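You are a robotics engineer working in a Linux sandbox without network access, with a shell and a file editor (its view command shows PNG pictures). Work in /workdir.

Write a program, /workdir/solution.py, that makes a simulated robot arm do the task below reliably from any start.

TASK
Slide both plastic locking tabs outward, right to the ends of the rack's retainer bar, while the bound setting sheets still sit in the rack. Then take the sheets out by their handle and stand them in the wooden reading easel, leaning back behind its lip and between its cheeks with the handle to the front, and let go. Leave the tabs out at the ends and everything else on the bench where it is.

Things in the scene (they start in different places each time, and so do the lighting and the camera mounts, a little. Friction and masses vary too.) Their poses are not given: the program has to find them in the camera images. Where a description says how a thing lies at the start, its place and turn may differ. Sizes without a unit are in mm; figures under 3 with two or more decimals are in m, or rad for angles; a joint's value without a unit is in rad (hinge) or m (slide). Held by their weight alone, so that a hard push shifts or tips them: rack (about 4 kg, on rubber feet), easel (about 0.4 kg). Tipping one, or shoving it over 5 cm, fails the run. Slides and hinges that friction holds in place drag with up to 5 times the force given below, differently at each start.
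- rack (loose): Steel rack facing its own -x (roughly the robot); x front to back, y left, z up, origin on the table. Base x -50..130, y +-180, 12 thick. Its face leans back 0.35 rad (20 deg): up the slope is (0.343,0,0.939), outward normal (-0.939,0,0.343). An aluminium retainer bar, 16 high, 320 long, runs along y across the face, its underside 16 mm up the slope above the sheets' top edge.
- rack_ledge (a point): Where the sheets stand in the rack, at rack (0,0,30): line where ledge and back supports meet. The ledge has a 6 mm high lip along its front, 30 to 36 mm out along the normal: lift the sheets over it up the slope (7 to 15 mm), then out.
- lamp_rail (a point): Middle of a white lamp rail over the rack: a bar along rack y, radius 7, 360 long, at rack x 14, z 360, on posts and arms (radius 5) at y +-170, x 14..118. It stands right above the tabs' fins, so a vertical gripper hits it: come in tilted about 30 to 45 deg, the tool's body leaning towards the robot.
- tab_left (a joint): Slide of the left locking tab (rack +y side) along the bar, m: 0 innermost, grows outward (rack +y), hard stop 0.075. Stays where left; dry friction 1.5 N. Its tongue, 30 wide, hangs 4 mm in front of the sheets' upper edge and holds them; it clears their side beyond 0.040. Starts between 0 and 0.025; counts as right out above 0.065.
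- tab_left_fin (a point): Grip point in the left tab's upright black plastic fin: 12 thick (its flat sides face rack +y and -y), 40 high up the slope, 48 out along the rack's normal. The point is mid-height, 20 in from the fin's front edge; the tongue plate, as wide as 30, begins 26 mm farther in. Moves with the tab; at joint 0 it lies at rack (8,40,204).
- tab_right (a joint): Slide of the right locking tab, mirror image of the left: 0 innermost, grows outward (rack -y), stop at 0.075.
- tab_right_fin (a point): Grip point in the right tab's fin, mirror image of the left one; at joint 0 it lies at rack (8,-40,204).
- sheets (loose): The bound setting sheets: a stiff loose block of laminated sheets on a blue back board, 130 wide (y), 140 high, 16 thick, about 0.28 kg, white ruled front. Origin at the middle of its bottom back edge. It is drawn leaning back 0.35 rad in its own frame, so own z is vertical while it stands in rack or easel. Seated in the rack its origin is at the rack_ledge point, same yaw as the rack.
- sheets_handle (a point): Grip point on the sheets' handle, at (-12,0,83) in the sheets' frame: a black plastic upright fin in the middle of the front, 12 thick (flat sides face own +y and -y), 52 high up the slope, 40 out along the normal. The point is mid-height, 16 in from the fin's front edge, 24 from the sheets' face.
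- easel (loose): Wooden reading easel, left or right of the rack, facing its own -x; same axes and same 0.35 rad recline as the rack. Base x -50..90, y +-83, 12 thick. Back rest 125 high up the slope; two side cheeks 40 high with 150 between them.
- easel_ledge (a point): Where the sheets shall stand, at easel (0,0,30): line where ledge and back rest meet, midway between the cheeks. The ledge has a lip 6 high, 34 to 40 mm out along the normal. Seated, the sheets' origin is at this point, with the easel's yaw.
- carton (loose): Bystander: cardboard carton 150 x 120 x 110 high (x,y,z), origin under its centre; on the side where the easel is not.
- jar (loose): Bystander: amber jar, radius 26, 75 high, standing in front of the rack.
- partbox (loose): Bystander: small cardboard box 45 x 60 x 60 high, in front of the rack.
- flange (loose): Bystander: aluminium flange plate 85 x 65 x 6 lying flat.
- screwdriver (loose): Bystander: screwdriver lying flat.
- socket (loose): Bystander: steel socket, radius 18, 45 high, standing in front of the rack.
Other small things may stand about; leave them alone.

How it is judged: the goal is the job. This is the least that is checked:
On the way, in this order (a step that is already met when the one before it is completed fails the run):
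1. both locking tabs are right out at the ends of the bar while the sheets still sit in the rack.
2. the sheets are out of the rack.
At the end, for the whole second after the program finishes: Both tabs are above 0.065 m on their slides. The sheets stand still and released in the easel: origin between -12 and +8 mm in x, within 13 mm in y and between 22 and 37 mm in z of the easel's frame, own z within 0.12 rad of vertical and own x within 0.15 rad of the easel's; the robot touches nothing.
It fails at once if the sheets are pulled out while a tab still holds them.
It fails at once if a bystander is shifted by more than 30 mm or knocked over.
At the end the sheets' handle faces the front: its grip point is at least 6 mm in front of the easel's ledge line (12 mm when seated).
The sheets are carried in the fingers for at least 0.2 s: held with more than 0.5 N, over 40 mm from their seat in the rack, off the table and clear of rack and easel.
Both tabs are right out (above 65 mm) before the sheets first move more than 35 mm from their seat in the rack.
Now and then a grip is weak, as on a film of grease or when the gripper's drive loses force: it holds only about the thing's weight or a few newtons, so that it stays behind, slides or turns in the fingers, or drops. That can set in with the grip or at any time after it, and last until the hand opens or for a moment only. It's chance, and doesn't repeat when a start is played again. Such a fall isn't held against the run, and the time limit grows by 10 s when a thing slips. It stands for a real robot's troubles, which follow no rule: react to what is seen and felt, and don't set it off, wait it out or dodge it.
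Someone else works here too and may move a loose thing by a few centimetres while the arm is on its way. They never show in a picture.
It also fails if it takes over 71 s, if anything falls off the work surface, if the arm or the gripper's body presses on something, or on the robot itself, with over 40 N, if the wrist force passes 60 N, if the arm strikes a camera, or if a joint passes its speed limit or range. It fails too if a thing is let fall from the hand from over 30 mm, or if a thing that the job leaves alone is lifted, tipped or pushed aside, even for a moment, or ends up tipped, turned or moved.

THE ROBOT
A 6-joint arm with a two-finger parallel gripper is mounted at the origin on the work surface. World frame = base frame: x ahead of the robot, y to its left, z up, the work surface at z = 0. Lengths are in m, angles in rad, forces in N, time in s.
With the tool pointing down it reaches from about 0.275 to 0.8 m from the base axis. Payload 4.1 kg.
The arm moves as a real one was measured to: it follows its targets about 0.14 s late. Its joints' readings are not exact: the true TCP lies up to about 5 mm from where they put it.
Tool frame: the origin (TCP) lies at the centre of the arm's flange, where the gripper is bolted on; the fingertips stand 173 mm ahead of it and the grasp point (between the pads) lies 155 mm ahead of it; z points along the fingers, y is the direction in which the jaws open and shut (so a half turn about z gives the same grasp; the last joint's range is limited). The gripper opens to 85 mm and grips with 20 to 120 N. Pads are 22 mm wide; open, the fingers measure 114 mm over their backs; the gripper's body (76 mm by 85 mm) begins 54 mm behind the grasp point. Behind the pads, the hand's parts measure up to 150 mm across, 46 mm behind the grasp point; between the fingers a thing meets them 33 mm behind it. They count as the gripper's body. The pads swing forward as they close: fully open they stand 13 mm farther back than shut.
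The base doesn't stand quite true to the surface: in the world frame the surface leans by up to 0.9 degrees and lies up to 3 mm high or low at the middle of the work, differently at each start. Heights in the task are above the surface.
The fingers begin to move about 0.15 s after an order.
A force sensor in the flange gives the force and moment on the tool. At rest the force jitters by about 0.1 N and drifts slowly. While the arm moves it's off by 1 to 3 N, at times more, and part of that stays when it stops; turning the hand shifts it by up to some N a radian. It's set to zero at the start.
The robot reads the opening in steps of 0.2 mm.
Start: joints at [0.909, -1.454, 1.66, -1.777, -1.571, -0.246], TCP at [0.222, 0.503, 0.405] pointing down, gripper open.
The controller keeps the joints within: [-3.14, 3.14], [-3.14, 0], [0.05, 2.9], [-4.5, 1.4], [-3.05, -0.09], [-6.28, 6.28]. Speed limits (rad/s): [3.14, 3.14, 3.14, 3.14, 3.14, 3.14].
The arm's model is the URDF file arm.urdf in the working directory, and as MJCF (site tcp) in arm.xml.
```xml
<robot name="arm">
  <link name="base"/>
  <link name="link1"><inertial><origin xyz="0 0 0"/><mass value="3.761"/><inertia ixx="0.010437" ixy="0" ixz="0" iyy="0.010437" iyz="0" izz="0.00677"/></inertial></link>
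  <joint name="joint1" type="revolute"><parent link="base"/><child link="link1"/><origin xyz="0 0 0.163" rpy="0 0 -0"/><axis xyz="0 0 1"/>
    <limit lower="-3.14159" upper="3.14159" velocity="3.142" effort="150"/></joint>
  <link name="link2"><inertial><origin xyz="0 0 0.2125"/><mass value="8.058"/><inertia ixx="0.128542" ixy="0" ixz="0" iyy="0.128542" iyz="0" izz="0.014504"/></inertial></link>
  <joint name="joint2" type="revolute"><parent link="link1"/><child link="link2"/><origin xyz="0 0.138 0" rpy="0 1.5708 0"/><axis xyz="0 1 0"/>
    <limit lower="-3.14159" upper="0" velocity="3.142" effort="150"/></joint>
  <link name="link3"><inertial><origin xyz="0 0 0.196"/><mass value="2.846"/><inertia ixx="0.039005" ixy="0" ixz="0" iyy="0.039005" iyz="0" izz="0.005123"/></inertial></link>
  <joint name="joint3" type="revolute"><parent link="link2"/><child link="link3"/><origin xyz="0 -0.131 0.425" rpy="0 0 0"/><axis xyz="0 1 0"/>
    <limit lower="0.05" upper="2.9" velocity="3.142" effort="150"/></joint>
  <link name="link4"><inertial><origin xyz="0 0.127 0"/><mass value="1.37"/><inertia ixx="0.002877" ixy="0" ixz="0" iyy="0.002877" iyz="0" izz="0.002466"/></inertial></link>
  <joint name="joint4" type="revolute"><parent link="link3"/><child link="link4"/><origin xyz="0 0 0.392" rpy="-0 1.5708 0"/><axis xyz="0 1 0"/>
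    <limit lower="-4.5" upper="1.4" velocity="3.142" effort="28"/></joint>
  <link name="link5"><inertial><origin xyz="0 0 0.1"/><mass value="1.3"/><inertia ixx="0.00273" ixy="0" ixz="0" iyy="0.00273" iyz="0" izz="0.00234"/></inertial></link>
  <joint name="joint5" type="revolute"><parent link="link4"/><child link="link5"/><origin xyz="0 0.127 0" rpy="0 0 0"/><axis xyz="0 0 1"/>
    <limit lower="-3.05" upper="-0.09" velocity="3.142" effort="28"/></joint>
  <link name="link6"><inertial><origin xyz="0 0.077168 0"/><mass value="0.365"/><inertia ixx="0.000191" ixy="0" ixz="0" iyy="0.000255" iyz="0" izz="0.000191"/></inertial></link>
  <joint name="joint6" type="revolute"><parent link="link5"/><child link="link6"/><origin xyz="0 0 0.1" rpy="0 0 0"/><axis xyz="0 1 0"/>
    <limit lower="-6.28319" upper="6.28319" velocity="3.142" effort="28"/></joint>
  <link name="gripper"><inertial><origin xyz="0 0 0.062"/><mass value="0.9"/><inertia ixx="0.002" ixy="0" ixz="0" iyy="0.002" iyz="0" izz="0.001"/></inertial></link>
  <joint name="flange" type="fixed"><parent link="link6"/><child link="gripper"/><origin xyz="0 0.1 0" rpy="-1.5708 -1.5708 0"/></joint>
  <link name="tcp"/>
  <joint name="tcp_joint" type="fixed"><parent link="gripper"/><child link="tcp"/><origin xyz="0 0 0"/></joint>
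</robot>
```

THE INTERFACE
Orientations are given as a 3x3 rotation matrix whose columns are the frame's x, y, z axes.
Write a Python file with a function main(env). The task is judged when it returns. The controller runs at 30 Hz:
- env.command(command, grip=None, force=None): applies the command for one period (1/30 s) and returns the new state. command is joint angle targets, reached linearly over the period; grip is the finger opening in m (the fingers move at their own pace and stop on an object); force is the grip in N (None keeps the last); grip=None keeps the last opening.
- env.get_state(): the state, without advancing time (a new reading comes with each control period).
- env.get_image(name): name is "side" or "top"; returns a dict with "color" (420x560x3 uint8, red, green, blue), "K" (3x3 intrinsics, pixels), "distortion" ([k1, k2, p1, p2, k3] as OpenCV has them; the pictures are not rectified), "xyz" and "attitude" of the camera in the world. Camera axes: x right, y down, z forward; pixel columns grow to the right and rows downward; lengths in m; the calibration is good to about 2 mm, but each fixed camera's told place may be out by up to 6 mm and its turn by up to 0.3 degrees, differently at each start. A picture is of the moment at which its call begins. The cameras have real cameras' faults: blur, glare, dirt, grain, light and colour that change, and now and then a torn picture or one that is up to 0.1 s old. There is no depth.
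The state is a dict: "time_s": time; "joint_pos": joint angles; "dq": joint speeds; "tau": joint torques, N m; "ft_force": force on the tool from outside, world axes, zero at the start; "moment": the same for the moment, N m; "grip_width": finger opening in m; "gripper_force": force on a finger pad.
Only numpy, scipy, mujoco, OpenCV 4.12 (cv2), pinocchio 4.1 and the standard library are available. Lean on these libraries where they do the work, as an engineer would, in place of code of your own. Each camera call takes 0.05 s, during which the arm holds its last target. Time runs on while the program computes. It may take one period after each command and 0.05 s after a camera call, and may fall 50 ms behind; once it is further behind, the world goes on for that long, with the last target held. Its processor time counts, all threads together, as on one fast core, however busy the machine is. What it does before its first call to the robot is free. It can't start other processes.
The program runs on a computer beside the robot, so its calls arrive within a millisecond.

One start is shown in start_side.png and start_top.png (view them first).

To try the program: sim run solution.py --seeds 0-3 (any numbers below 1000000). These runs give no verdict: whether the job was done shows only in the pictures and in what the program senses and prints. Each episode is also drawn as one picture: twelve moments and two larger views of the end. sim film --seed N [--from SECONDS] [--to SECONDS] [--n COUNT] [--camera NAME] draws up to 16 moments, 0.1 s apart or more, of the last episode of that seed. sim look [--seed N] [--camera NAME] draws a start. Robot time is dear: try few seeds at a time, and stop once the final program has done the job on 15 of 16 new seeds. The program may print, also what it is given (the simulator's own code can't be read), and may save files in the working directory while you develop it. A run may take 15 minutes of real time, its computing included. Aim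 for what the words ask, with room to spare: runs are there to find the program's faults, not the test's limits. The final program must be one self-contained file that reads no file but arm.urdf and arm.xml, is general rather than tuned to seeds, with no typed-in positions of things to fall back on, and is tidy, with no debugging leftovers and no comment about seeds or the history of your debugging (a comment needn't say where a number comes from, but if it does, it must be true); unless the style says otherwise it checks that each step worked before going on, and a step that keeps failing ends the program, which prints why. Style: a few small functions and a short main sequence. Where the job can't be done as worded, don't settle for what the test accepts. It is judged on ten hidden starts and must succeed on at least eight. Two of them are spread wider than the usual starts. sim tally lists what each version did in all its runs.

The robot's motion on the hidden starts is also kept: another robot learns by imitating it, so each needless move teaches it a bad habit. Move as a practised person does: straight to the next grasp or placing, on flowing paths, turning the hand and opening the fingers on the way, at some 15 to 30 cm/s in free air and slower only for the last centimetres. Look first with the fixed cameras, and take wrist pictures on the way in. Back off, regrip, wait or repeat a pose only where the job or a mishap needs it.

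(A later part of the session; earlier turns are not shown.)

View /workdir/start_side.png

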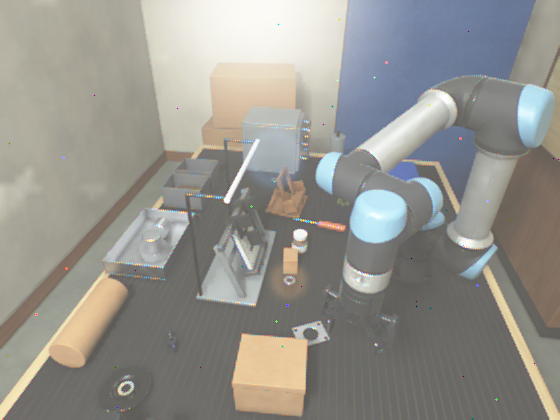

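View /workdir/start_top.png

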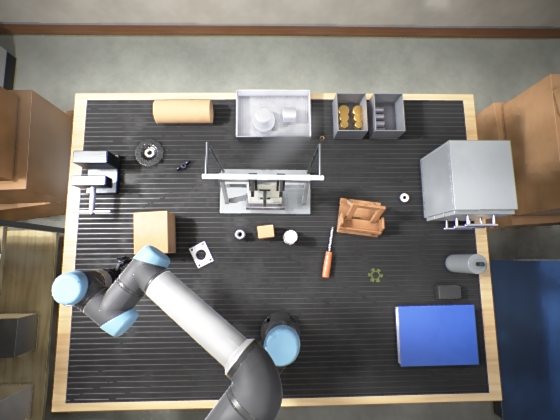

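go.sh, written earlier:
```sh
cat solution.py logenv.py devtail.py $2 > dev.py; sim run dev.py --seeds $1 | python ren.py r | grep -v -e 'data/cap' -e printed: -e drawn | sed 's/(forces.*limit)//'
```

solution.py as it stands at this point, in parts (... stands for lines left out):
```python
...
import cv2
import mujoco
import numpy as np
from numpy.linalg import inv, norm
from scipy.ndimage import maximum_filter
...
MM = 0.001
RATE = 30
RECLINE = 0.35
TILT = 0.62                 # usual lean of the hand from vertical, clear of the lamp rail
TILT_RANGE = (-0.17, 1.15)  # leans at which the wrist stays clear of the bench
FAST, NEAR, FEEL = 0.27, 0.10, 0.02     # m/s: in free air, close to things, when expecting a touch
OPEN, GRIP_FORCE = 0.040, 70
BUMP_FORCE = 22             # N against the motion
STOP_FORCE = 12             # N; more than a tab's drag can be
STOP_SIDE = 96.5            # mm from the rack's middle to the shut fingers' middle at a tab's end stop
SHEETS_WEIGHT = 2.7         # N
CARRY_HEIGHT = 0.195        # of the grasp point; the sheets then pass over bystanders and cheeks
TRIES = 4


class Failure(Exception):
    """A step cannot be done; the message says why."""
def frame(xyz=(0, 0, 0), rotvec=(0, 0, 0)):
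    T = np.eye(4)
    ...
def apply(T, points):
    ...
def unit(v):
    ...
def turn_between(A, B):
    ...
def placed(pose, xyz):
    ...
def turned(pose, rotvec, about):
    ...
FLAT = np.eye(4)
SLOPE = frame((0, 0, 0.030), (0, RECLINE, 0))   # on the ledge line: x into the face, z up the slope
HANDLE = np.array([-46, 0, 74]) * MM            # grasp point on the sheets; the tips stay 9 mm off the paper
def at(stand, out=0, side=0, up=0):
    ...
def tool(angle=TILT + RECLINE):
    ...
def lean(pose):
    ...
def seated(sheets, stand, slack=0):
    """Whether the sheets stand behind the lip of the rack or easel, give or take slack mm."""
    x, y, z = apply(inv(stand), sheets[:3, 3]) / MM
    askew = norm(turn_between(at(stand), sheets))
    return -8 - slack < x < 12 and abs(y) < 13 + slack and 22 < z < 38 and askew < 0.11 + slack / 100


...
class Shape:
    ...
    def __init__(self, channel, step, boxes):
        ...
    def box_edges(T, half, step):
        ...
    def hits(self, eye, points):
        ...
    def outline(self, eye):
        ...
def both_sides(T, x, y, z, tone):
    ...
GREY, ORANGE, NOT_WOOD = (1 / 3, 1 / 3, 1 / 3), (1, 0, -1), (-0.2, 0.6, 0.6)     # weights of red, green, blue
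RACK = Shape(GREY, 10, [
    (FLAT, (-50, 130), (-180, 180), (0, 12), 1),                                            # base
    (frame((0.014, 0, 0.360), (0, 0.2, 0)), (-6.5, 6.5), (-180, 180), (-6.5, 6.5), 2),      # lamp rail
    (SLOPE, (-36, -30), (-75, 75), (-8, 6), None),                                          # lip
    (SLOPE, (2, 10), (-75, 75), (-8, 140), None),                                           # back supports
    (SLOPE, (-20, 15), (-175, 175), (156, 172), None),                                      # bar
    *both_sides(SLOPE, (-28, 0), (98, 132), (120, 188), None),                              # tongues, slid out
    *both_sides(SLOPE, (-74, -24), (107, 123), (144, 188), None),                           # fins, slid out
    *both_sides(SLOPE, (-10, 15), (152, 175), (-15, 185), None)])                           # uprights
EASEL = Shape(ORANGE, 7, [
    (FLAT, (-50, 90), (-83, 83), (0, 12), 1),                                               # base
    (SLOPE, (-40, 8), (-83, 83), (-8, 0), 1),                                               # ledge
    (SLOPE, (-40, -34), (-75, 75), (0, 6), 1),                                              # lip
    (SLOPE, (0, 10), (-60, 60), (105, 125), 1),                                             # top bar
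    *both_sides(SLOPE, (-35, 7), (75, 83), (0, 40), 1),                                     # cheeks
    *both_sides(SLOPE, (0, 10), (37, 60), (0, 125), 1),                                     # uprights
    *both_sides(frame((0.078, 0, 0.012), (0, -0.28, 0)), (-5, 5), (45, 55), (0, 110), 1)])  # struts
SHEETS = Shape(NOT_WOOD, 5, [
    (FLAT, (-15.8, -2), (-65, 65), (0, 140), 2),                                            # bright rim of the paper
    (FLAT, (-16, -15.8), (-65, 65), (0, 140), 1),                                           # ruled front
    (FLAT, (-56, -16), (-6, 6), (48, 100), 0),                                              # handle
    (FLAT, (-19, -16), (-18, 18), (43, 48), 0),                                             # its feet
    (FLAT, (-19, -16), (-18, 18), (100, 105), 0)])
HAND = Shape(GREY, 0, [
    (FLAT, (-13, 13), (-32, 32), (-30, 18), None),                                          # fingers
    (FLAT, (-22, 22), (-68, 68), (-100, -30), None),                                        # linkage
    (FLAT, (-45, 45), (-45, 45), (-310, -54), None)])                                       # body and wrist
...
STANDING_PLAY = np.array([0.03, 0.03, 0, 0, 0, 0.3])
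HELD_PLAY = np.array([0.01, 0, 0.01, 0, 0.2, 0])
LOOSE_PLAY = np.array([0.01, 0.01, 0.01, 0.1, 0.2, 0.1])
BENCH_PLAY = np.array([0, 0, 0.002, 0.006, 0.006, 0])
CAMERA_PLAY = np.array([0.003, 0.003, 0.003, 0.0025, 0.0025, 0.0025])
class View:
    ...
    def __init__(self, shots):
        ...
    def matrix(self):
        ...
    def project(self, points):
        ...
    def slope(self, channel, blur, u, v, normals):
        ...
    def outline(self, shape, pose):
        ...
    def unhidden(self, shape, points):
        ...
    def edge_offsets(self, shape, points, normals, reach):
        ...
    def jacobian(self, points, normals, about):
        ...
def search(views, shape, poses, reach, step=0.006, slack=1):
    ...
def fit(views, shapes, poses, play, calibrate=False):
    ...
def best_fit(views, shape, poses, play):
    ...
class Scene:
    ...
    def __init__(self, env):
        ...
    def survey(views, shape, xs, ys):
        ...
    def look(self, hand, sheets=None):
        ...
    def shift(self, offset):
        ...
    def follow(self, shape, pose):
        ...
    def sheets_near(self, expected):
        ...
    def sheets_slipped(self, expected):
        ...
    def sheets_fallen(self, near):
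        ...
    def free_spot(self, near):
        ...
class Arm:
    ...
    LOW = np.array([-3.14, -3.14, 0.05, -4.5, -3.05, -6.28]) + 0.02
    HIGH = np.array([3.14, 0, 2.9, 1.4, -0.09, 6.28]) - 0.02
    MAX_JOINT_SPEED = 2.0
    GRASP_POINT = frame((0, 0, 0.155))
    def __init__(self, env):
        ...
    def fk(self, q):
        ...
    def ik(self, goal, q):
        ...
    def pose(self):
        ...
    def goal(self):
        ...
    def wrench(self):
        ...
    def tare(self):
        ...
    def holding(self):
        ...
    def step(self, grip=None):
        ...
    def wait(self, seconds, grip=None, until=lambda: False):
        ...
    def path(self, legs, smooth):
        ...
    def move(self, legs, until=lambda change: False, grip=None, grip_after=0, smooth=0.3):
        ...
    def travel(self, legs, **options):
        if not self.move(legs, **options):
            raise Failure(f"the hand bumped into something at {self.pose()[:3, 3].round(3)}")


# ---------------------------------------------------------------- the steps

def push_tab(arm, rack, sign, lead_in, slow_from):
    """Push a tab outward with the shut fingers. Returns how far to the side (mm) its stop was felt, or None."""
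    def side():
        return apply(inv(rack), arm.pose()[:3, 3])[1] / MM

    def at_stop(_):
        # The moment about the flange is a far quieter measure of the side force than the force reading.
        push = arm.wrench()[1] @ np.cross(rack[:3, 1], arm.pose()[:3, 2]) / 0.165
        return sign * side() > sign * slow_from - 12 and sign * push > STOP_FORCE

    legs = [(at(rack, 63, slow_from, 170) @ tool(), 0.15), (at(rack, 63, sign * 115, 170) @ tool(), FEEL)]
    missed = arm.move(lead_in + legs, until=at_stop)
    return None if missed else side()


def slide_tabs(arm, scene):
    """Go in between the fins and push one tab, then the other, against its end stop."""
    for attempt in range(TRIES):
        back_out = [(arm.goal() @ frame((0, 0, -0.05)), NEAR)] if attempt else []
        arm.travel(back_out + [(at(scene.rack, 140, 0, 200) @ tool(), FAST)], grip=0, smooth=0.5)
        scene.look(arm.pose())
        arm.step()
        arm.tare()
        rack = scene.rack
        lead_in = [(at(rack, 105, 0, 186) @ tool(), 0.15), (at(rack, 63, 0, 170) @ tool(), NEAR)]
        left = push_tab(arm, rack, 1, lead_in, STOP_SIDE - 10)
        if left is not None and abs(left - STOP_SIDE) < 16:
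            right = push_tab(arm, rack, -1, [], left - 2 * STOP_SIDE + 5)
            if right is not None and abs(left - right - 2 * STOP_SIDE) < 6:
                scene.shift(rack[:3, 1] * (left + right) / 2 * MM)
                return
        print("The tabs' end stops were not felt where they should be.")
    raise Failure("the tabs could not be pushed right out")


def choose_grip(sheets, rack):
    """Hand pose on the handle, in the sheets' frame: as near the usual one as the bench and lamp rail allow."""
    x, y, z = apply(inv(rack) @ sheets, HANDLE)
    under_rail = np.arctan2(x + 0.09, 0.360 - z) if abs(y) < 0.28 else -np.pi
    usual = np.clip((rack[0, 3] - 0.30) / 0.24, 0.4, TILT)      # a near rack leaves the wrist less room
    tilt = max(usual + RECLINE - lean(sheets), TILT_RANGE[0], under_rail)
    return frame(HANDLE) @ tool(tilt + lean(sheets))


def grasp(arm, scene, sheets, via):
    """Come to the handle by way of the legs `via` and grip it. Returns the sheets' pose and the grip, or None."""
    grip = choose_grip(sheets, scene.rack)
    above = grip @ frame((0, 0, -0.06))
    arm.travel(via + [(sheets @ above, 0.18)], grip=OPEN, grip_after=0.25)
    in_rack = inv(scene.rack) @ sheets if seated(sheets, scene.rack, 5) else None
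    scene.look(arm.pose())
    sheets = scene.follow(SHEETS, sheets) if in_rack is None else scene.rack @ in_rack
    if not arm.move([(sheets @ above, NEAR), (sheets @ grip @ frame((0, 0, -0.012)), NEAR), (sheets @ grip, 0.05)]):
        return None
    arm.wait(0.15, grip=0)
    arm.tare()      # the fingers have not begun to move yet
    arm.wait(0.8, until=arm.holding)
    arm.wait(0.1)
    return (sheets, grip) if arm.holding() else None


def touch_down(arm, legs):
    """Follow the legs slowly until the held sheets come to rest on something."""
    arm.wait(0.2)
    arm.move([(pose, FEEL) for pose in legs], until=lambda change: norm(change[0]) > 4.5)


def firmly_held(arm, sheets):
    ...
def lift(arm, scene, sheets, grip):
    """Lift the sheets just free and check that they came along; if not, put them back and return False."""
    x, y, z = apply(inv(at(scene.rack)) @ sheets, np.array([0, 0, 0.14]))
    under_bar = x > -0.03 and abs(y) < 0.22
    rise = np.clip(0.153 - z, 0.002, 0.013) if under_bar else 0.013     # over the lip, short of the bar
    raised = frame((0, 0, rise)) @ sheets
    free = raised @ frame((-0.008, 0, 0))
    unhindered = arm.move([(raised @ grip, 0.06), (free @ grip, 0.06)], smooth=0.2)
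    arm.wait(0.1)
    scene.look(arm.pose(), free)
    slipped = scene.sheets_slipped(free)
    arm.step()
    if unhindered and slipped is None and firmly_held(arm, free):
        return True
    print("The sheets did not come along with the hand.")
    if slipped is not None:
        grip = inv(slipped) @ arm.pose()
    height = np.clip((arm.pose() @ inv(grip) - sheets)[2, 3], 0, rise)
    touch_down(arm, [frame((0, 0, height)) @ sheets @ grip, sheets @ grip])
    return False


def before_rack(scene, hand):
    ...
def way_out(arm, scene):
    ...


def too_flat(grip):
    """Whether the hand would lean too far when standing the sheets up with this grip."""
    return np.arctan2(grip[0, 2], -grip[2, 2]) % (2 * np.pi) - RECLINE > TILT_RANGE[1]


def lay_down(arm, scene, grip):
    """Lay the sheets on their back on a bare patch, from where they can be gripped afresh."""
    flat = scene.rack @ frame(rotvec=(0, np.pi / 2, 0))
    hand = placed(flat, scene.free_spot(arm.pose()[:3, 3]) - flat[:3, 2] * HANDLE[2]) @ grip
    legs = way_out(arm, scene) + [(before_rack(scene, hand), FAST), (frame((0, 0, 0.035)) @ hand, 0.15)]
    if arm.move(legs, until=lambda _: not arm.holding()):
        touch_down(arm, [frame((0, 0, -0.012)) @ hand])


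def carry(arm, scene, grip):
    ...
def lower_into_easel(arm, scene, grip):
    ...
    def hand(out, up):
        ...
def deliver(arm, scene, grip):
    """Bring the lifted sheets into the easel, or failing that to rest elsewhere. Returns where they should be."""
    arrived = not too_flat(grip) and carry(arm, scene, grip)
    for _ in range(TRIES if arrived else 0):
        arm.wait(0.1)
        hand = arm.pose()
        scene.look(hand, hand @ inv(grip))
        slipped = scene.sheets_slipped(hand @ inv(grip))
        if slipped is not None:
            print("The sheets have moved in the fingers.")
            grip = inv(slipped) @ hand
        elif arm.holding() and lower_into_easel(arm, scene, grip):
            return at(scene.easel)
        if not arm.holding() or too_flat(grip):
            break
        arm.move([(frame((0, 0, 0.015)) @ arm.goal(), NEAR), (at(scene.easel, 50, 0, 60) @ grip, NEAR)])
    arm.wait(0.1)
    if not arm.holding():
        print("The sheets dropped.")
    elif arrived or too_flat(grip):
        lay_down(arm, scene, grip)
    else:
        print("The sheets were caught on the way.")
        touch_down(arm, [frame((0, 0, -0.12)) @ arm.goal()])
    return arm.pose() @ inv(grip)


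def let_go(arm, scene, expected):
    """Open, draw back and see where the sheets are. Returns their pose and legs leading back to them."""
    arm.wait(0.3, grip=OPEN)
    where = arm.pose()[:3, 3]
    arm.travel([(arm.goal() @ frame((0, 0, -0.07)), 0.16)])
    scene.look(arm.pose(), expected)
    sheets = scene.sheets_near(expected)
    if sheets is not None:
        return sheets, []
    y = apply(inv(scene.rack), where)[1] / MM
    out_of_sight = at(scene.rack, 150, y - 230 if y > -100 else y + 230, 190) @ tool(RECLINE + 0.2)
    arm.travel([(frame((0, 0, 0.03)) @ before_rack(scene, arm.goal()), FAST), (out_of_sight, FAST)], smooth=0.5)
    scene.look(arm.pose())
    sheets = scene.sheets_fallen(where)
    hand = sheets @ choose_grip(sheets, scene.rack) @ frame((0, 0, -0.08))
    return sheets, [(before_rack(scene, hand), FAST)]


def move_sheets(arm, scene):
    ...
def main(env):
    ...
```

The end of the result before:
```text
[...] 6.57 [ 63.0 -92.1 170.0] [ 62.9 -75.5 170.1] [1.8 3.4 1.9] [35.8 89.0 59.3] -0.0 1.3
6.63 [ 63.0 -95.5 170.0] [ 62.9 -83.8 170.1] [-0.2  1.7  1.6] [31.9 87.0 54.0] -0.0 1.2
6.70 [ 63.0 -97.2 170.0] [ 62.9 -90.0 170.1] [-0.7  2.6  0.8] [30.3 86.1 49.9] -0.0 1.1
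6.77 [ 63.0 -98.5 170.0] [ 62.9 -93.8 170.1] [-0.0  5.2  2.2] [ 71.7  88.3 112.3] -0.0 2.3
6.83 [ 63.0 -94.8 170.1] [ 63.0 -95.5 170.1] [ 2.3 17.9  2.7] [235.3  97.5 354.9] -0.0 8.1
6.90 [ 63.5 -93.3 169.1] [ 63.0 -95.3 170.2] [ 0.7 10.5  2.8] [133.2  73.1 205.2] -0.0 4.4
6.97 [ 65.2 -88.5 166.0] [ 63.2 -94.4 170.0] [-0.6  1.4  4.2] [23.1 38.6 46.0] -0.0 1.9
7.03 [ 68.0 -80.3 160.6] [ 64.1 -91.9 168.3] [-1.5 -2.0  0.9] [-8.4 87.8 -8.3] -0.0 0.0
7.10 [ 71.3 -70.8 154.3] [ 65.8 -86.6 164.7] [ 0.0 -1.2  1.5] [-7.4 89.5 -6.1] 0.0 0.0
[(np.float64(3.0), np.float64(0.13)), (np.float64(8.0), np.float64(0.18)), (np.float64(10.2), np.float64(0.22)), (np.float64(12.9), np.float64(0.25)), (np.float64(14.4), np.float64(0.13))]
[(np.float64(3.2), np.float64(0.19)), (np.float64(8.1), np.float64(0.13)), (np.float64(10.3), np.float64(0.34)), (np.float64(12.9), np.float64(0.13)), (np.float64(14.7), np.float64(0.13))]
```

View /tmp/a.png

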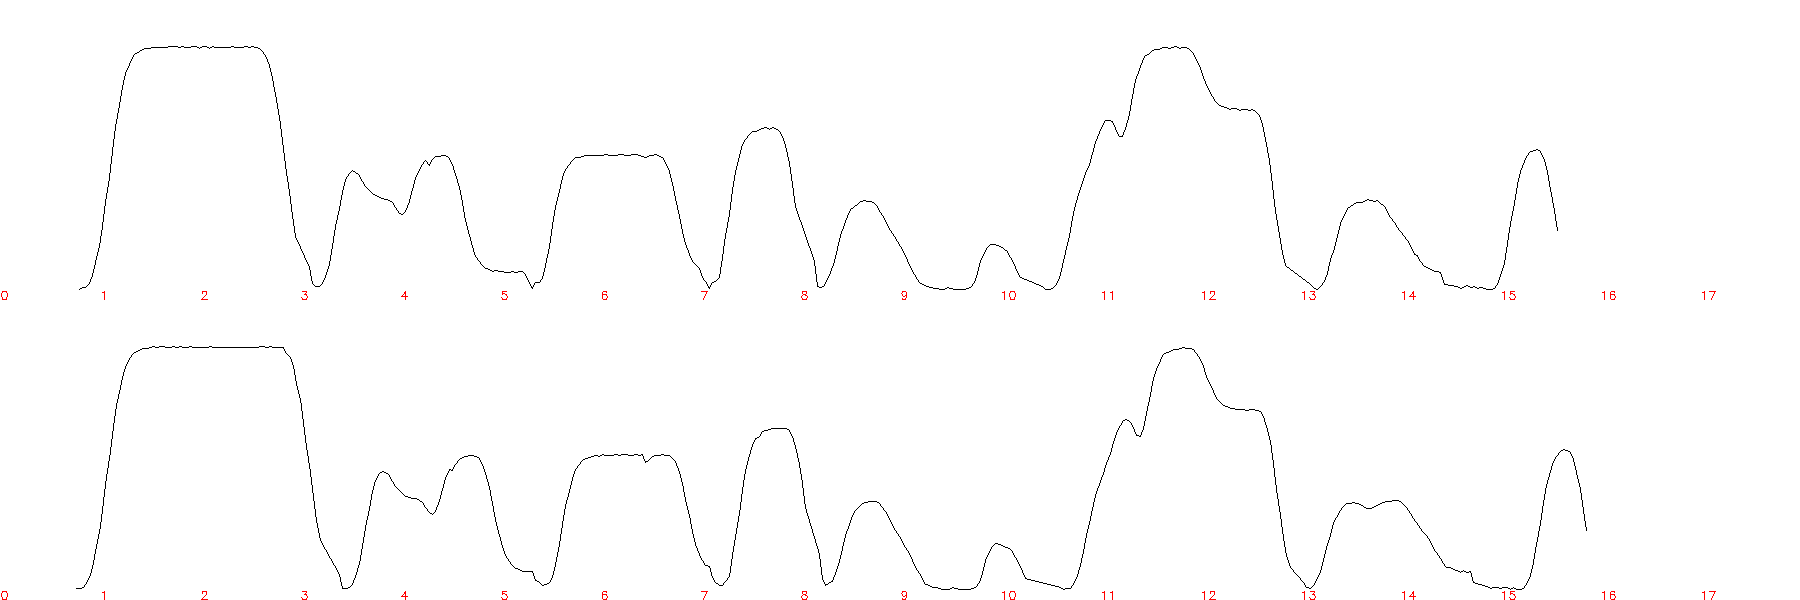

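```bash
cd /workdir; python - <<'E'
s=open('solution.py').read()
def rep(a,b):
    global s
    assert s.count(a)==1,(a,s.count(a)); s=s.replace(a,b)
def between(a,b,new):
    global s
    i=s.index(a); j=s.index(b,i); s=s[:i]+new+s[j:]
between('def push_tab','def choose_grip','''def at_fins(rack, side):
    """Hand pose with the fingertips between the fins' front edges and the tongues."""
    return at(rack, 66, side, 173) @ tool()


def push_tab(arm, rack, slow_from, lead_in=()):
    """Push a tab outward with the shut fingers. Returns how far to the side (mm) they were stopped, or None."""
    sign = np.sign(slow_from)

    def side():
        return apply(inv(rack), arm.pose()[:3, 3])[1] / MM

    def at_stop(_):
        # The moment about the flange is a far quieter measure of the side force than the force reading.
        push = arm.wrench()[1] @ np.cross(rack[:3, 1], arm.pose()[:3, 2]) / FINGER_LEVER
        return sign * (side() - slow_from) > -12 and sign * push > STOP_FORCE

    legs = [*lead_in, (at_fins(rack, slow_from), 0.15), (at_fins(rack, sign * (STOP_SIDE + 19)), FEEL)]
    return None if arm.move(legs, until=at_stop) else side()


def slide_tabs(arm, scene):
    """Go in between the fins and push one tab, then the other, against its end stop."""
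    for attempt in range(TRIES):
        back_out = [(arm.goal() @ frame((0, 0, -0.05)), NEAR)] if attempt else []
        arm.travel(back_out + [(at(scene.rack, 140, 0, 200) @ tool(), FAST)], grip=0, smooth=0.5)
        scene.look(arm.pose())
        arm.step()
        arm.tare()
        rack = scene.rack
        lead_in = [(at(rack, 105, 0, 188) @ tool(), 0.15), (at_fins(rack, 0), NEAR)]
        left = push_tab(arm, rack, STOP_SIDE - 9, lead_in)
        if left is not None and abs(left - STOP_SIDE) < 18:
            right = push_tab(arm, rack, left - 2 * STOP_SIDE + 6)
            if right is not None and abs(left - right - 2 * STOP_SIDE) < 8:
                scene.shift(rack[:3, 1] * (left + right) / 2 * MM)
                return
        print("The tabs' end stops were not felt where they should be.")
    raise Failure("the tabs could not be pushed right out")


''')
rep('STOP_SIDE = 96.5 ','STOP_SIDE = 96   ')
rep('SHEETS_WEIGHT =','FINGER_LEVER = 0.165        # from the flange to where the fingers meet a fin\nSHEETS_WEIGHT =')
rep('22 < z < 38','22 < z < 40')
rep('''until=lambda change: norm(change[0]) > 4.5)''','''until=lambda change: norm(change[0]) > 5 or not arm.holding())''')
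between('def lay_down(','def carry','''def carry_to_free_spot(arm, scene, grip):
    """Bring the sheets, on their back, to just over a bare patch where they can be gripped afresh."""
    flat = frame((0, 0, 0.025)) @ scene.rack @ frame(rotvec=(0, np.pi / 2, 0))
    spot = scene.free_spot(arm.pose()[:3, 3]) + (0, 0, 0.025)
    hand = placed(flat, spot - flat[:3, 2] * HANDLE[2]) @ grip
    legs = way_out(arm, scene) + [(before_rack(scene, hand), FAST), (hand, 0.15)]
    arm.move(legs, until=lambda _: not arm.holding())


'''.replace('frame((0, 0, 0.025)) @ scene.rack','scene.rack'))
between('    arm.wait(0.1)\n    if not arm.holding():\n        print("The sheets dropped','    return arm.pose() @ inv(grip)','''    if arm.holding() and (arrived or too_flat(grip)):
        carry_to_free_spot(arm, scene, grip)
    arm.wait(0.1)
    if arm.holding():
        print("Setting the sheets down to grip them afresh.")
        touch_down(arm, [frame((0, 0, -0.15)) @ arm.goal()])
    else:
        print("The sheets dropped.")
''')
rep('out_of_sight = ','aside = '); rep('(out_of_sight, FAST)','(aside, FAST)')
rep('    y = apply(inv(scene.rack), where)[1] / MM\n','    y = apply(inv(scene.rack), where)[1] / MM      # step aside, so that both cameras see the place\n')
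open('solution.py','w').write(s)
E
sed -n '1,30p;255,700p' solution.py; awk 'length>120' solution.py
```

```bash
cd /workdir; echo "{0.53:(1.7,30,.0119),0.56:(3.6,30,.01205),0.57:(99,1,0)}" > plan.txt; bash go.sh 8 hook.py; bash go.sh 5 hook.py; bash go.sh 19 hook.py
```

```text
"""Slide the rack's locking tabs out, then move the setting sheets from the rack to the easel.

Things are found by fitting box models to edges in both fixed cameras. The tabs are pushed with the
shut fingers until their end stops are felt; the sheets are carried by their handle.
Poses are 4x4 matrices in the world frame.
"""
import cv2
import mujoco
import numpy as np
from numpy.linalg import inv, norm
from scipy.ndimage import maximum_filter

cv2.setNumThreads(1)

MM = 0.001
RATE = 30
RECLINE = 0.35
TILT = 0.62                 # usual lean of the hand from vertical, clear of the lamp rail
TILT_RANGE = (-0.17, 1.15)  # leans at which the wrist stays clear of the bench
FAST, NEAR, FEEL = 0.27, 0.10, 0.02     # m/s: in free air, close to things, when expecting a touch
OPEN, GRIP_FORCE = 0.040, 70
BUMP_FORCE = 22             # N against the motion
STOP_FORCE = 12             # N; more than a tab's drag can be
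STOP_SIDE = 96              # mm from the rack's middle to the shut fingers' middle at a tab's end stop
FINGER_LEVER = 0.165        # from the flange to where the fingers meet a fin
SHEETS_WEIGHT = 2.7         # N
CARRY_HEIGHT = 0.195        # of the grasp point; the sheets then pass over bystanders and cheeks
TRIES = 4


    for pose in poses:
        scores = []
        for view in views:
            points, normals = view.outline(shape, pose)
            P = view.matrix()
            u, v, w = np.float32(apply(P, points[::2]).T[:, :, None]) + np.float32(P[:, :3] @ shifts.T)[:, None]
            scores.append(view.slope(shape.channel, 1.5, u / w, v / w, normals[::2]).mean(0).reshape(len(ticks), -1))
        total = (scores[0] + maximum_filter(scores[1], slack)) / 2
        found.append((total.max(), frame(shifts[total.argmax()]) @ pose))
    return sorted(found, key=lambda item: -item[0])


def fit(views, shapes, poses, play, calibrate=False):
    """Refine poses on the picture edges by robust least squares; `calibrate` frees the bench and cameras too.

    Returns the poses and the share of each shape's outline that was found.
    """
    n, m = len(shapes), len(views)
    twists = 6 * (n + 1 + m)    # things, bench, cameras; then one edge bloom (pixels) per thing and camera
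    spread = np.concatenate([play] * n + [BENCH_PLAY * calibrate] + [CAMERA_PLAY * calibrate] * m + [[0.3] * n * m])
    total, shares = np.zeros(len(spread)), np.zeros((n, m))
    bench = frame(np.mean([pose[:3, 3] for pose in poses], 0))
    for reach in (5, 4, 3, 2, 2) if calibrate else (4, 3, 2, 2):
        blocks = []
        for i, j in np.ndindex(n, m):
            view = views[j]
            points, normals = view.outline(shapes[i], poses[i])
            offsets, weights = view.edge_offsets(shapes[i], points, normals, reach)
            seen = view.unhidden(shapes[i], points)
            J = np.zeros((len(points), len(spread)))
            for slot, about, sign in ((i, poses[i], 1), (n, bench, 1), (n + 1 + j, view.pose, -1)):
                if spread[6 * slot:6 * slot + 6].any():
                    J[:, 6 * slot:6 * slot + 6] = sign * view.jacobian(points, normals, about)
            J[:, twists + i * m + j] = 1
            blocks.append((J * spread, offsets, weights * seen))
            shares[i, j] = np.sum(seen & (weights > 0.2) & (abs(offsets) < 1)) / max(seen.sum(), len(seen) / 3)
        J, offsets, weights = (np.concatenate(part) for part in zip(*blocks))
        step = np.zeros(len(spread))
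        for _ in range(6):
            weighted = J.T * (weights / (1 + ((offsets - J @ step) / (0.25 * reach)) ** 2) ** 2)
            step = np.linalg.solve(weighted @ J + np.eye(len(step)), weighted @ offsets - total)
        total[:twists] += step[:twists]
        moves = [frame(d[:3], d[3:]) for d in (step * spread)[:twists].reshape(-1, 6)]
        poses = [bench @ moves[n] @ inv(bench) @ pose @ move for pose, move in zip(poses, moves)]
        for view, move in zip(views, moves[n + 1:]):
            view.pose = view.pose @ move
    return poses, shares.mean(1)


def best_fit(views, shape, poses, play):
    """Refine each pose and keep the one with most of its outline found: (share, pose)."""
    fits = [fit(views, [shape], [pose], play) for pose in poses]
    (pose,), (share,) = max(fits, key=lambda item: item[1][0])
    return share, pose


class Scene:
    """Keeps track of the rack and the easel, and finds the sheets."""

    def __init__(self, env):
        self.env, self.top_views = env, []
        for _ in range(TRIES):
            views = [View([env.get_image(name) for _ in range(2)]) for name in ("top", "side")]
            rough = [self.survey(views, RACK, (0.45, 0.65), (-0.2, 0, 0.2)),
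                     self.survey(views, EASEL, (0.38, 0.58), (-0.5, -0.26, 0.26, 0.5))]
            (self.rack, self.easel), shares = fit(views, [RACK, EASEL], rough, STANDING_PLAY, calibrate=True)
            if shares.min() > 0.4:
                self.cameras, self.views = [view.pose for view in views], views
                return
        raise Failure("the rack and the easel were not both found in the pictures")

    @staticmethod
    def survey(views, shape, xs, ys):
        """Rough pose of a thing anywhere in the tiles round xs, ys."""
        poses = [frame((x, y, 0), (0, 0, yaw)) for x in xs for y in ys for yaw in np.linspace(-0.6, 0.6, 13)]
        return search(views, shape, poses, 0.12, step=0.008, slack=3)[0][1]

    def look(self, hand, sheets=None):
        """Take fresh pictures and bring the rack and easel up to date; the hand and sheets hide parts of them."""
        self.views = [View([self.env.get_image(name)]) for name in ("top", "side")]
        self.top_views.append(self.views[0])
        things = {HAND: hand} if sheets is None else {HAND: hand, SHEETS: sheets}
        for view, pose in zip(self.views, self.cameras):
            view.pose, view.things = pose, things
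        self.rack = things[RACK] = self.follow(RACK, self.rack)
        self.easel = things[EASEL] = self.follow(EASEL, self.easel)

    def shift(self, offset):
        """Correct all that the cameras say by an offset found by touch."""
        self.rack, self.easel, *self.cameras = (frame(offset) @ T for T in (self.rack, self.easel, *self.cameras))

    def follow(self, shape, pose):
        """The thing's pose in the last look; the old one stands unless the thing has clearly moved."""
        poses = [turned(pose, (0, 0, yaw), pose[:3, 3]) for yaw in np.linspace(-0.24, 0.24, 7)]
        _, rough = search(self.views, shape, poses, 0.06)[0]
        _, new = best_fit(self.views, shape, [rough], LOOSE_PLAY if shape is SHEETS else STANDING_PLAY)
        (old_score, _), (new_score, _) = (search(self.views, shape, [T], 0)[0] for T in (pose, new))
        return new if new_score > max(old_score + 0.03, 0.3) else pose

    def sheets_near(self, expected):
        """Pose of released sheets that are near the expected pose, or None. A seat in a stand needs less proof."""
        share, pose = best_fit(self.views, SHEETS, [expected], LOOSE_PLAY)
        in_stand = seated(pose, self.easel) or seated(pose, self.rack, 5)
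        return pose if share > (0.38 if in_stand else 0.7) else None

    def sheets_slipped(self, expected):
        """Pose of the sheets if they have clearly slid or turned between the pads, or None."""
        share, pose = best_fit(self.views, SHEETS, [expected], HELD_PLAY)
        if share < 0.6:
            poses = [frame((0, 0, -sag)) @ turned(expected, angle * expected[:3, 1], apply(expected, HANDLE))
                     for angle in np.arange(-0.3, 1.4, 0.12) for sag in (0, 0.008, 0.016)]
            poses = [T for _, T in search(self.views, SHEETS, poses, 0)[:3]]
            share, pose = max((share, pose), best_fit(self.views, SHEETS, poses, HELD_PLAY), key=lambda item: item[0])
        moved = norm(pose[:3, 3] - expected[:3, 3]) > 0.008 or norm(turn_between(pose, expected)) > 0.1
        return pose if moved and share > 0.42 else None

    def sheets_fallen(self, near):
        """Pose of sheets that lie or lean, handle up, somewhere below the point `near`."""
        poses = []
        for tip in np.linspace(0.3, np.pi / 2, 7):
            for yaw in np.linspace(-2, 2, 21):
                attitude = frame(rotvec=(0, 0, yaw)) @ frame(rotvec=(0, tip, 0))
                x, y, _ = near - apply(attitude, HANDLE)
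                poses += [placed(attitude, np.array([x, y, z])) for z in (0.005, 0.03)]
        poses = [T for _, T in search(self.views, SHEETS, poses, 0.15, step=0.008, slack=3)[:12]]
        share, pose = best_fit(self.views, SHEETS, poses, 2 * LOOSE_PLAY)
        share, pose = best_fit(self.views, SHEETS, [pose], LOOSE_PLAY)
        if share < 0.45:
            raise Failure("the sheets fell and are not to be seen with their handle up")
        return pose

    def free_spot(self, near):
        """A bare patch of bench within reach, big enough for the sheets."""
        busy = np.inf
        for view in self.top_views:     # the least over all looks leaves out the arm
            detail = cv2.GaussianBlur(view.image, (0, 0), 2.5) - cv2.GaussianBlur(view.image, (0, 0), 6)
            busy = np.minimum(busy, abs(detail).max(2))
        spots = np.mgrid[0.2:0.5:0.02, -0.45:0.46:0.02, 0:1].reshape(3, -1).T
        spots = spots[(norm(spots, axis=1) > 0.3) & (apply(inv(self.rack), spots)[:, 0] < -0.15)]
        patch = np.mgrid[-0.08:0.081:0.008, -0.08:0.081:0.008, 0:1].reshape(3, -1).T
        u, v = np.int32(self.views[0].project(spots[:, None] + patch)).transpose(2, 0, 1)
        return spots[np.argmin(np.log(busy[v, u].max(1)) + norm(spots - near, axis=1))]


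# ---------------------------------------------------------------- the arm

class Arm:
    """Moves the hand: the tool frame shifted to the grasp point."""

    LOW = np.array([-3.14, -3.14, 0.05, -4.5, -3.05, -6.28]) + 0.02
    HIGH = np.array([3.14, 0, 2.9, 1.4, -0.09, 6.28]) - 0.02
    MAX_JOINT_SPEED = 2.0
    GRASP_POINT = frame((0, 0, 0.155))

    def __init__(self, env):
        self.model = mujoco.MjModel.from_xml_path("arm.xml")
        self.data = mujoco.MjData(self.model)
        self.env, self.state = env, env.get_state()
        self.target, self.zero = np.array(self.state["joint_pos"]), np.zeros((2, 3))

    def fk(self, q):
        self.data.qpos[:] = q
        mujoco.mj_kinematics(self.model, self.data)
        T = frame(self.data.site("tcp").xpos)
        T[:3, :3] = self.data.site("tcp").xmat.reshape(3, 3)
        return T @ self.GRASP_POINT

    def ik(self, goal, q):
        for _ in range(20):
            T = self.fk(q)
            error = np.append(goal[:3, 3] - T[:3, 3], turn_between(T, goal))
            if norm(error) < 3e-5:
                return q
            J = np.vstack([np.cross(self.data.xaxis, T[:3, 3] - self.data.xanchor).T, self.data.xaxis.T])
            q = np.clip(q + np.linalg.solve(J.T @ J + 1e-6 * np.eye(6), J.T @ error), self.LOW, self.HIGH)
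        raise Failure(f"the arm cannot reach {goal[:3, 3].round(3)}")

    def pose(self):
        return self.fk(self.state["joint_pos"])

    def goal(self):
        return self.fk(self.target)

    def wrench(self):
        """Force and moment on the hand, as two rows."""
        return np.array([self.state["ft_force"], self.state["moment"]]) - self.zero

    def tare(self):
        self.zero = self.zero + self.wrench()

    def holding(self):
        """Whether the pads press on something as thick as the handle."""
        return 0.008 < self.state["grip_width"] < 0.016 and self.state["gripper_force"] > 0.3

    def step(self, grip=None):
        self.state = self.env.command(self.target, grip=grip, force=GRIP_FORCE)

    def wait(self, seconds, grip=None, until=lambda: False):
        for _ in range(round(seconds * RATE)):
            self.step(grip)
            if until():
                return

    def path(self, legs, smooth):
        """Hand poses, one per period, along (pose, speed) legs with corners rounded over `smooth` seconds."""
        start = last = self.goal()
        knots, times = [np.append(start[:3, 3], [0, 0, 0])], [0]
        for pose, speed in legs:
            knots.append(np.append(pose[:3, 3], turn_between(start, pose)))
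            length = max(norm(pose[:3, 3] - last[:3, 3]), 0.3 * norm(turn_between(last, pose)))
            times.append(times[-1] + length / speed + 1e-6)
            last = pose
        window = np.hanning(round(smooth * RATE) + 2)[1:-1]
        ticks = np.arange(2 - len(window), times[-1] * RATE + len(window)) / RATE
        tracks = [np.convolve(np.interp(ticks, times, k), window / window.sum(), "valid") for k in zip(*knots)]
        return [placed(frame(rotvec=point[3:]) @ start, point[:3]) for point in np.transpose(tracks)]

    def move(self, legs, until=lambda change: False, grip=None, grip_after=0, smooth=0.3):
        """Follow the legs. Halts and returns False on a bump, or once until(change of force and moment) holds."""
        start = self.wrench()
        for i, pose in enumerate(self.path(legs, smooth)):
            heading = unit(pose[:3, 3] - self.goal()[:3, 3]) if i else np.zeros(3)
            goal = self.ik(pose, self.target)
            periods = max(1, int(np.ceil(abs(goal - self.target).max() * RATE / self.MAX_JOINT_SPEED)))
            for self.target in np.linspace(self.target, goal, periods + 1)[1:]:
                self.step(grip if i >= grip_after * RATE else None)
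            if self.wrench()[0] @ heading < -BUMP_FORCE or until(self.wrench() - start):
                self.target = np.array(self.state["joint_pos"])
                return False
        return True

    def travel(self, legs, **options):
        if not self.move(legs, **options):
            raise Failure(f"the hand bumped into something at {self.pose()[:3, 3].round(3)}")


# ---------------------------------------------------------------- the steps

def at_fins(rack, side):
    """Hand pose with the fingertips between the fins' front edges and the tongues."""
    return at(rack, 66, side, 173) @ tool()


def push_tab(arm, rack, slow_from, lead_in=()):
    """Push a tab outward with the shut fingers. Returns how far to the side (mm) they were stopped, or None."""
    sign = np.sign(slow_from)

    def side():
        return apply(inv(rack), arm.pose()[:3, 3])[1] / MM

    def at_stop(_):
        # The moment about the flange is a far quieter measure of the side force than the force reading.
        push = arm.wrench()[1] @ np.cross(rack[:3, 1], arm.pose()[:3, 2]) / FINGER_LEVER
        return sign * (side() - slow_from) > -12 and sign * push > STOP_FORCE

    legs = [*lead_in, (at_fins(rack, slow_from), 0.15), (at_fins(rack, sign * (STOP_SIDE + 19)), FEEL)]
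    return None if arm.move(legs, until=at_stop) else side()


def slide_tabs(arm, scene):
    """Go in between the fins and push one tab, then the other, against its end stop."""
    for attempt in range(TRIES):
        back_out = [(arm.goal() @ frame((0, 0, -0.05)), NEAR)] if attempt else []
        arm.travel(back_out + [(at(scene.rack, 140, 0, 200) @ tool(), FAST)], grip=0, smooth=0.5)
        scene.look(arm.pose())
        arm.step()
        arm.tare()
        rack = scene.rack
        lead_in = [(at(rack, 105, 0, 188) @ tool(), 0.15), (at_fins(rack, 0), NEAR)]
        left = push_tab(arm, rack, STOP_SIDE - 9, lead_in)
        if left is not None and abs(left - STOP_SIDE) < 18:
            right = push_tab(arm, rack, left - 2 * STOP_SIDE + 6)
            if right is not None and abs(left - right - 2 * STOP_SIDE) < 8:
                scene.shift(rack[:3, 1] * (left + right) / 2 * MM)
                return
        print("The tabs' end stops were not felt where they should be.")
    raise Failure("the tabs could not be pushed right out")


def choose_grip(sheets, rack):
    """Hand pose on the handle, in the sheets' frame: as near the usual one as the bench and lamp rail allow."""
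    x, y, z = apply(inv(rack) @ sheets, HANDLE)
    under_rail = np.arctan2(x + 0.09, 0.360 - z) if abs(y) < 0.28 else -np.pi
    usual = np.clip((rack[0, 3] - 0.30) / 0.24, 0.4, TILT)      # a near rack leaves the wrist less room
    tilt = max(usual + RECLINE - lean(sheets), TILT_RANGE[0], under_rail)
    return frame(HANDLE) @ tool(tilt + lean(sheets))


def grasp(arm, scene, sheets, via):
    """Come to the handle by way of the legs `via` and grip it. Returns the sheets' pose and the grip, or None."""
    grip = choose_grip(sheets, scene.rack)
    above = grip @ frame((0, 0, -0.06))
    arm.travel(via + [(sheets @ above, 0.18)], grip=OPEN, grip_after=0.25)
    in_rack = inv(scene.rack) @ sheets if seated(sheets, scene.rack, 5) else None
    scene.look(arm.pose())
    sheets = scene.follow(SHEETS, sheets) if in_rack is None else scene.rack @ in_rack
    if not arm.move([(sheets @ above, NEAR), (sheets @ grip @ frame((0, 0, -0.012)), NEAR), (sheets @ grip, 0.05)]):
        return None
    arm.wait(0.15, grip=0)
    arm.tare()      # the fingers have not begun to move yet
    arm.wait(0.8, until=arm.holding)
    arm.wait(0.1)
    return (sheets, grip) if arm.holding() else None


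def touch_down(arm, legs):
    """Follow the legs slowly until the held sheets come to rest on something."""
    arm.wait(0.2)
    arm.move([(pose, FEEL) for pose in legs], until=lambda change: norm(change[0]) > 5 or not arm.holding())


def firmly_held(arm, sheets):
    """Whether the pads press as ordered and, where the lever is long enough to tell, the hand feels a weight."""
    flange = apply(arm.pose(), -Arm.GRASP_POINT[:3, 3])
    lever = np.cross(apply(sheets, np.array([-0.01, 0, 0.07])) - flange, (0, 0, -1))
    weighed = norm(lever) < 0.08 or arm.wrench()[1] @ lever / norm(lever) ** 2 > SHEETS_WEIGHT / 2
    return arm.holding() and arm.state["gripper_force"] > GRIP_FORCE / 2 and weighed


def lift(arm, scene, sheets, grip):
    """Lift the sheets just free and check that they came along; if not, put them back and return False."""
    x, y, z = apply(inv(at(scene.rack)) @ sheets, np.array([0, 0, 0.14]))
    under_bar = x > -0.03 and abs(y) < 0.22
    rise = np.clip(0.153 - z, 0.002, 0.013) if under_bar else 0.013     # over the lip, short of the bar
    raised = frame((0, 0, rise)) @ sheets
    free = raised @ frame((-0.008, 0, 0))
    unhindered = arm.move([(raised @ grip, 0.06), (free @ grip, 0.06)], smooth=0.2)
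    arm.wait(0.1)
    scene.look(arm.pose(), free)
    slipped = scene.sheets_slipped(free)
    arm.step()
    if unhindered and slipped is None and firmly_held(arm, free):
        return True
    print("The sheets did not come along with the hand.")
    if slipped is not None:
        grip = inv(slipped) @ arm.pose()
    height = np.clip((arm.pose() @ inv(grip) - sheets)[2, 3], 0, rise)
    touch_down(arm, [frame((0, 0, height)) @ sheets @ grip, sheets @ grip])
    return False


def before_rack(scene, hand):
    """The hand pose brought to carrying height, and forward of the rack's fins if it is not already."""
    x, y, _ = apply(inv(scene.rack), hand[:3, 3])
    return placed(hand, apply(scene.rack, np.array([min(x, -0.09), y, CARRY_HEIGHT])))


def way_out(arm, scene):
    """Legs that bring held sheets out over a lip and up to carrying height."""
    hand = arm.goal()
    return [(frame(-0.03 * at(scene.rack)[:3, 0]) @ hand, 0.13), (before_rack(scene, hand), 0.2)]


def too_flat(grip):
    """Whether the hand would lean too far when standing the sheets up with this grip."""
    return np.arctan2(grip[0, 2], -grip[2, 2]) % (2 * np.pi) - RECLINE > TILT_RANGE[1]


def carry_to_free_spot(arm, scene, grip):
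    """Bring the sheets, on their back, to just over a bare patch where they can be gripped afresh."""
    flat = scene.rack @ frame(rotvec=(0, np.pi / 2, 0))
    spot = scene.free_spot(arm.pose()[:3, 3]) + (0, 0, 0.025)
    hand = placed(flat, spot - flat[:3, 2] * HANDLE[2]) @ grip
    legs = way_out(arm, scene) + [(before_rack(scene, hand), FAST), (hand, 0.15)]
    arm.move(legs, until=lambda _: not arm.holding())


def carry(arm, scene, grip):
    """Carry the sheets to the front of the easel, coming in from the side. False if they drop or hit something."""
    front = at(scene.easel, 50, 0, 60) @ grip
    side = np.clip(apply(inv(scene.easel), arm.pose()[:3, 3])[1], -0.14, 0.14)
    beside = before_rack(scene, frame(side * scene.easel[:3, 1]) @ front)
    return arm.move(way_out(arm, scene) + [(beside, FAST), (front, 0.2)], until=lambda _: not arm.holding())


def lower_into_easel(arm, scene, grip):
    """Lower the sheets until their weight leaves the hand. True if they then stand behind the lip."""
    def hand(out, up):
        # A little more upright than the back rest, so that their top does not push the light easel.
        return at(scene.easel, out, 0, up) @ frame(rotvec=(0, -0.03, 0)) @ grip

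    legs = [(hand(40, 52), NEAR), (hand(8, 20), NEAR), (hand(4, 7), 0.06), (hand(4, -18), FEEL)]
    touched = not arm.move(legs, until=lambda change: change[1] @ scene.easel[:3, 1] < -0.33)
    sheets = arm.pose() @ inv(grip)
    scene.look(arm.pose(), sheets)
    x, y, z = apply(inv(at(scene.easel)), sheets[:3, 3]) / MM
    return touched and x > -10 and abs(y) < 11 and z < 8


def deliver(arm, scene, grip):
    """Bring the lifted sheets into the easel, or failing that to rest elsewhere. Returns where they should be."""
    arrived = not too_flat(grip) and carry(arm, scene, grip)
    for _ in range(TRIES if arrived else 0):
        arm.wait(0.1)
        hand = arm.pose()
        scene.look(hand, hand @ inv(grip))
        slipped = scene.sheets_slipped(hand @ inv(grip))
        if slipped is not None:
            print("The sheets have moved in the fingers.")
            grip = inv(slipped) @ hand
        elif arm.holding() and lower_into_easel(arm, scene, grip):
            return at(scene.easel)
        if not arm.holding() or too_flat(grip):
            break
        arm.move([(frame((0, 0, 0.015)) @ arm.goal(), NEAR), (at(scene.easel, 50, 0, 60) @ grip, NEAR)])
    if arm.holding() and (arrived or too_flat(grip)):
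        carry_to_free_spot(arm, scene, grip)
    arm.wait(0.1)
    if arm.holding():
        print("Setting the sheets down to grip them afresh.")
        touch_down(arm, [frame((0, 0, -0.15)) @ arm.goal()])
    else:
        print("The sheets dropped.")
    return arm.pose() @ inv(grip)


def let_go(arm, scene, expected):
    """Open, draw back and see where the sheets are. Returns their pose and legs leading back to them."""
    arm.wait(0.3, grip=OPEN)
    where = arm.pose()[:3, 3]
    arm.travel([(arm.goal() @ frame((0, 0, -0.07)), 0.16)])
    scene.look(arm.pose(), expected)
    sheets = scene.sheets_near(expected)
    if sheets is not None:
        return sheets, []
    y = apply(inv(scene.rack), where)[1] / MM      # step aside, so that both cameras see the place
    aside = at(scene.rack, 150, y - 230 if y > -100 else y + 230, 190) @ tool(RECLINE + 0.2)
    arm.travel([(frame((0, 0, 0.03)) @ before_rack(scene, arm.goal()), FAST), (aside, FAST)], smooth=0.5)
    scene.look(arm.pose())
    sheets = scene.sheets_fallen(where)
    hand = sheets @ choose_grip(sheets, scene.rack) @ frame((0, 0, -0.08))
    return sheets, [(before_rack(scene, hand), FAST)]


def move_sheets(arm, scene):
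    """Take the sheets from wherever they are to the easel, until they are seen to stand in it."""
    sheets, via = at(scene.rack), []
    for _ in range(TRIES):
        taken = grasp(arm, scene, sheets, via)
        if taken:
            sheets, grip = taken
            if lift(arm, scene, sheets, grip):
                sheets = deliver(arm, scene, grip)
        sheets, via = let_go(arm, scene, sheets)
        if seated(sheets, scene.easel):
            return
```

```text
seed 8: ran (28.86 s, 1.72 s of it while the program computed)
  peaks : {'wrist_N': 20.58, 'joint_speed': 0.52}; upsets: ['easel was moved 16 mm at 12.9 s']
      0.5 __init__ ([555.5, 77.6, 0.8, 0.1, 0.3, 5.0], [463.7, -310.2, 0.8, 0.1, 0.3, -5.3])
      5.5 push_tab 106.2
      7.3 push_tab -86.4
      plan (3.6, 30, 0.01205)
      10.7 sheets_slipped (None, 0.77)
      10.7 firmly_held (True, [-0.05, 0.35, -0.0])
      13.4 follow ('easel', [-14.3, 8.7, -0.1, 0.0, 0.0, -1.0], 0.77)
      13.4 sheets_slipped (None, 0.73)
      13.7 lower_into_easel (False, [-36.7, -8.2, 63.9, -0.3, -0.1, 0.8])
    The sheets dropped.
      15.0 sheets_near (None, 0.17)
      17.6 sheets_fallen ([-348.9, -327.6, -0.7, 1.4, 92.5, -5.9], 0.68)
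      21.8 sheets_slipped (None, 0.61)
      21.8 firmly_held (True, [0.02, -0.09, 0.01])
      24.7 sheets_slipped (None, 0.74)
      26.4 follow ('easel', [1.5, -1.2, 0.0, 0.0, -0.0, 0.9], 0.91)
      26.4 lower_into_easel (True, [-5.3, 1.3, -3.5, 0.3, -1.7, -0.8])
      27.5 sheets_near ([-1.6, 2.3, 0.2, 1.1, 0.7, -1.0], 0.78)
    Done: both tabs are out and the sheets stand in the easel.
1 run
seed 5: ran (38.08 s, 1.85 s of it while the program computed)
  peaks : {'wrist_N': 15.6, 'joint_speed': 0.52}
      0.6 __init__ ([531.7, -31.2, 0.3, 0.3, 0.0, -4.0], [420.7, -379.1, -1.5, 0.3, 0.0, -6.6])
      5.6 push_tab 100.9
      7.5 push_tab -91.6
      plan (1.7, 30, 0.0119)
      10.8 sheets_slipped (None, 0.39)
      10.9 firmly_held (True, [0.02, 0.57, -0.02])
      13.5 sheets_slipped ([-93.1, -0.0, -11.6, -0.0, 62.6, -0.0], 0.73)
    The sheets have moved in the fingers.
      13.6 free_spot [0.2  0.33 0.  ]
    Setting the sheets down to grip them afresh.
      20.9 sheets_near (None, 0.67)
      24.3 sheets_fallen ([-425.3, 334.8, 5.2, 0.9, 90.5, -0.1], 0.79)
      28.7 sheets_slipped (None, 0.46)
      28.8 firmly_held (True, [-0.01, -0.16, -0.01])
      33.0 sheets_slipped ([5.2, 0.0, -8.6, -0.0, -0.7, 0.0], 0.59)
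    The sheets have moved in the fingers.
      33.6 sheets_slipped (None, 0.54)
      35.6 lower_into_easel (True, [-4.0, 0.1, -8.7, 0.0, -1.7, -0.0])
      36.7 sheets_near ([-1.4, 2.2, -1.6, -0.5, 1.7, -0.1], 0.58)
    Done: both tabs are out and the sheets stand in the easel.
1 run
seed 19: ran (16.61 s, 0.28 s of it while the program computed)
  peaks : {'wrist_N': 15.85, 'joint_speed': 0.25}
      0.4 __init__ ([569.2, 35.9, -0.1, 0.2, -0.5, -7.5], [479.8, 383.3, 0.3, 0.2, -0.5, -1.8])
      5.0 push_tab 96.9
      6.9 push_tab -95.1
      plan (99, 1, 0)
      10.2 sheets_slipped (None, 0.72)
      10.2 firmly_held (True, [0.06, 0.45, -0.01])
      12.7 sheets_slipped (None, 0.64)
      14.2 lower_into_easel (True, [-4.1, -0.1, 0.6, -0.0, -1.7, -0.0])
      15.3 sheets_near ([-1.2, -0.9, 3.0, 0.2, -0.3, 0.6], 0.6)
    Done: both tabs are out and the sheets stand in the easel.
1 run
```

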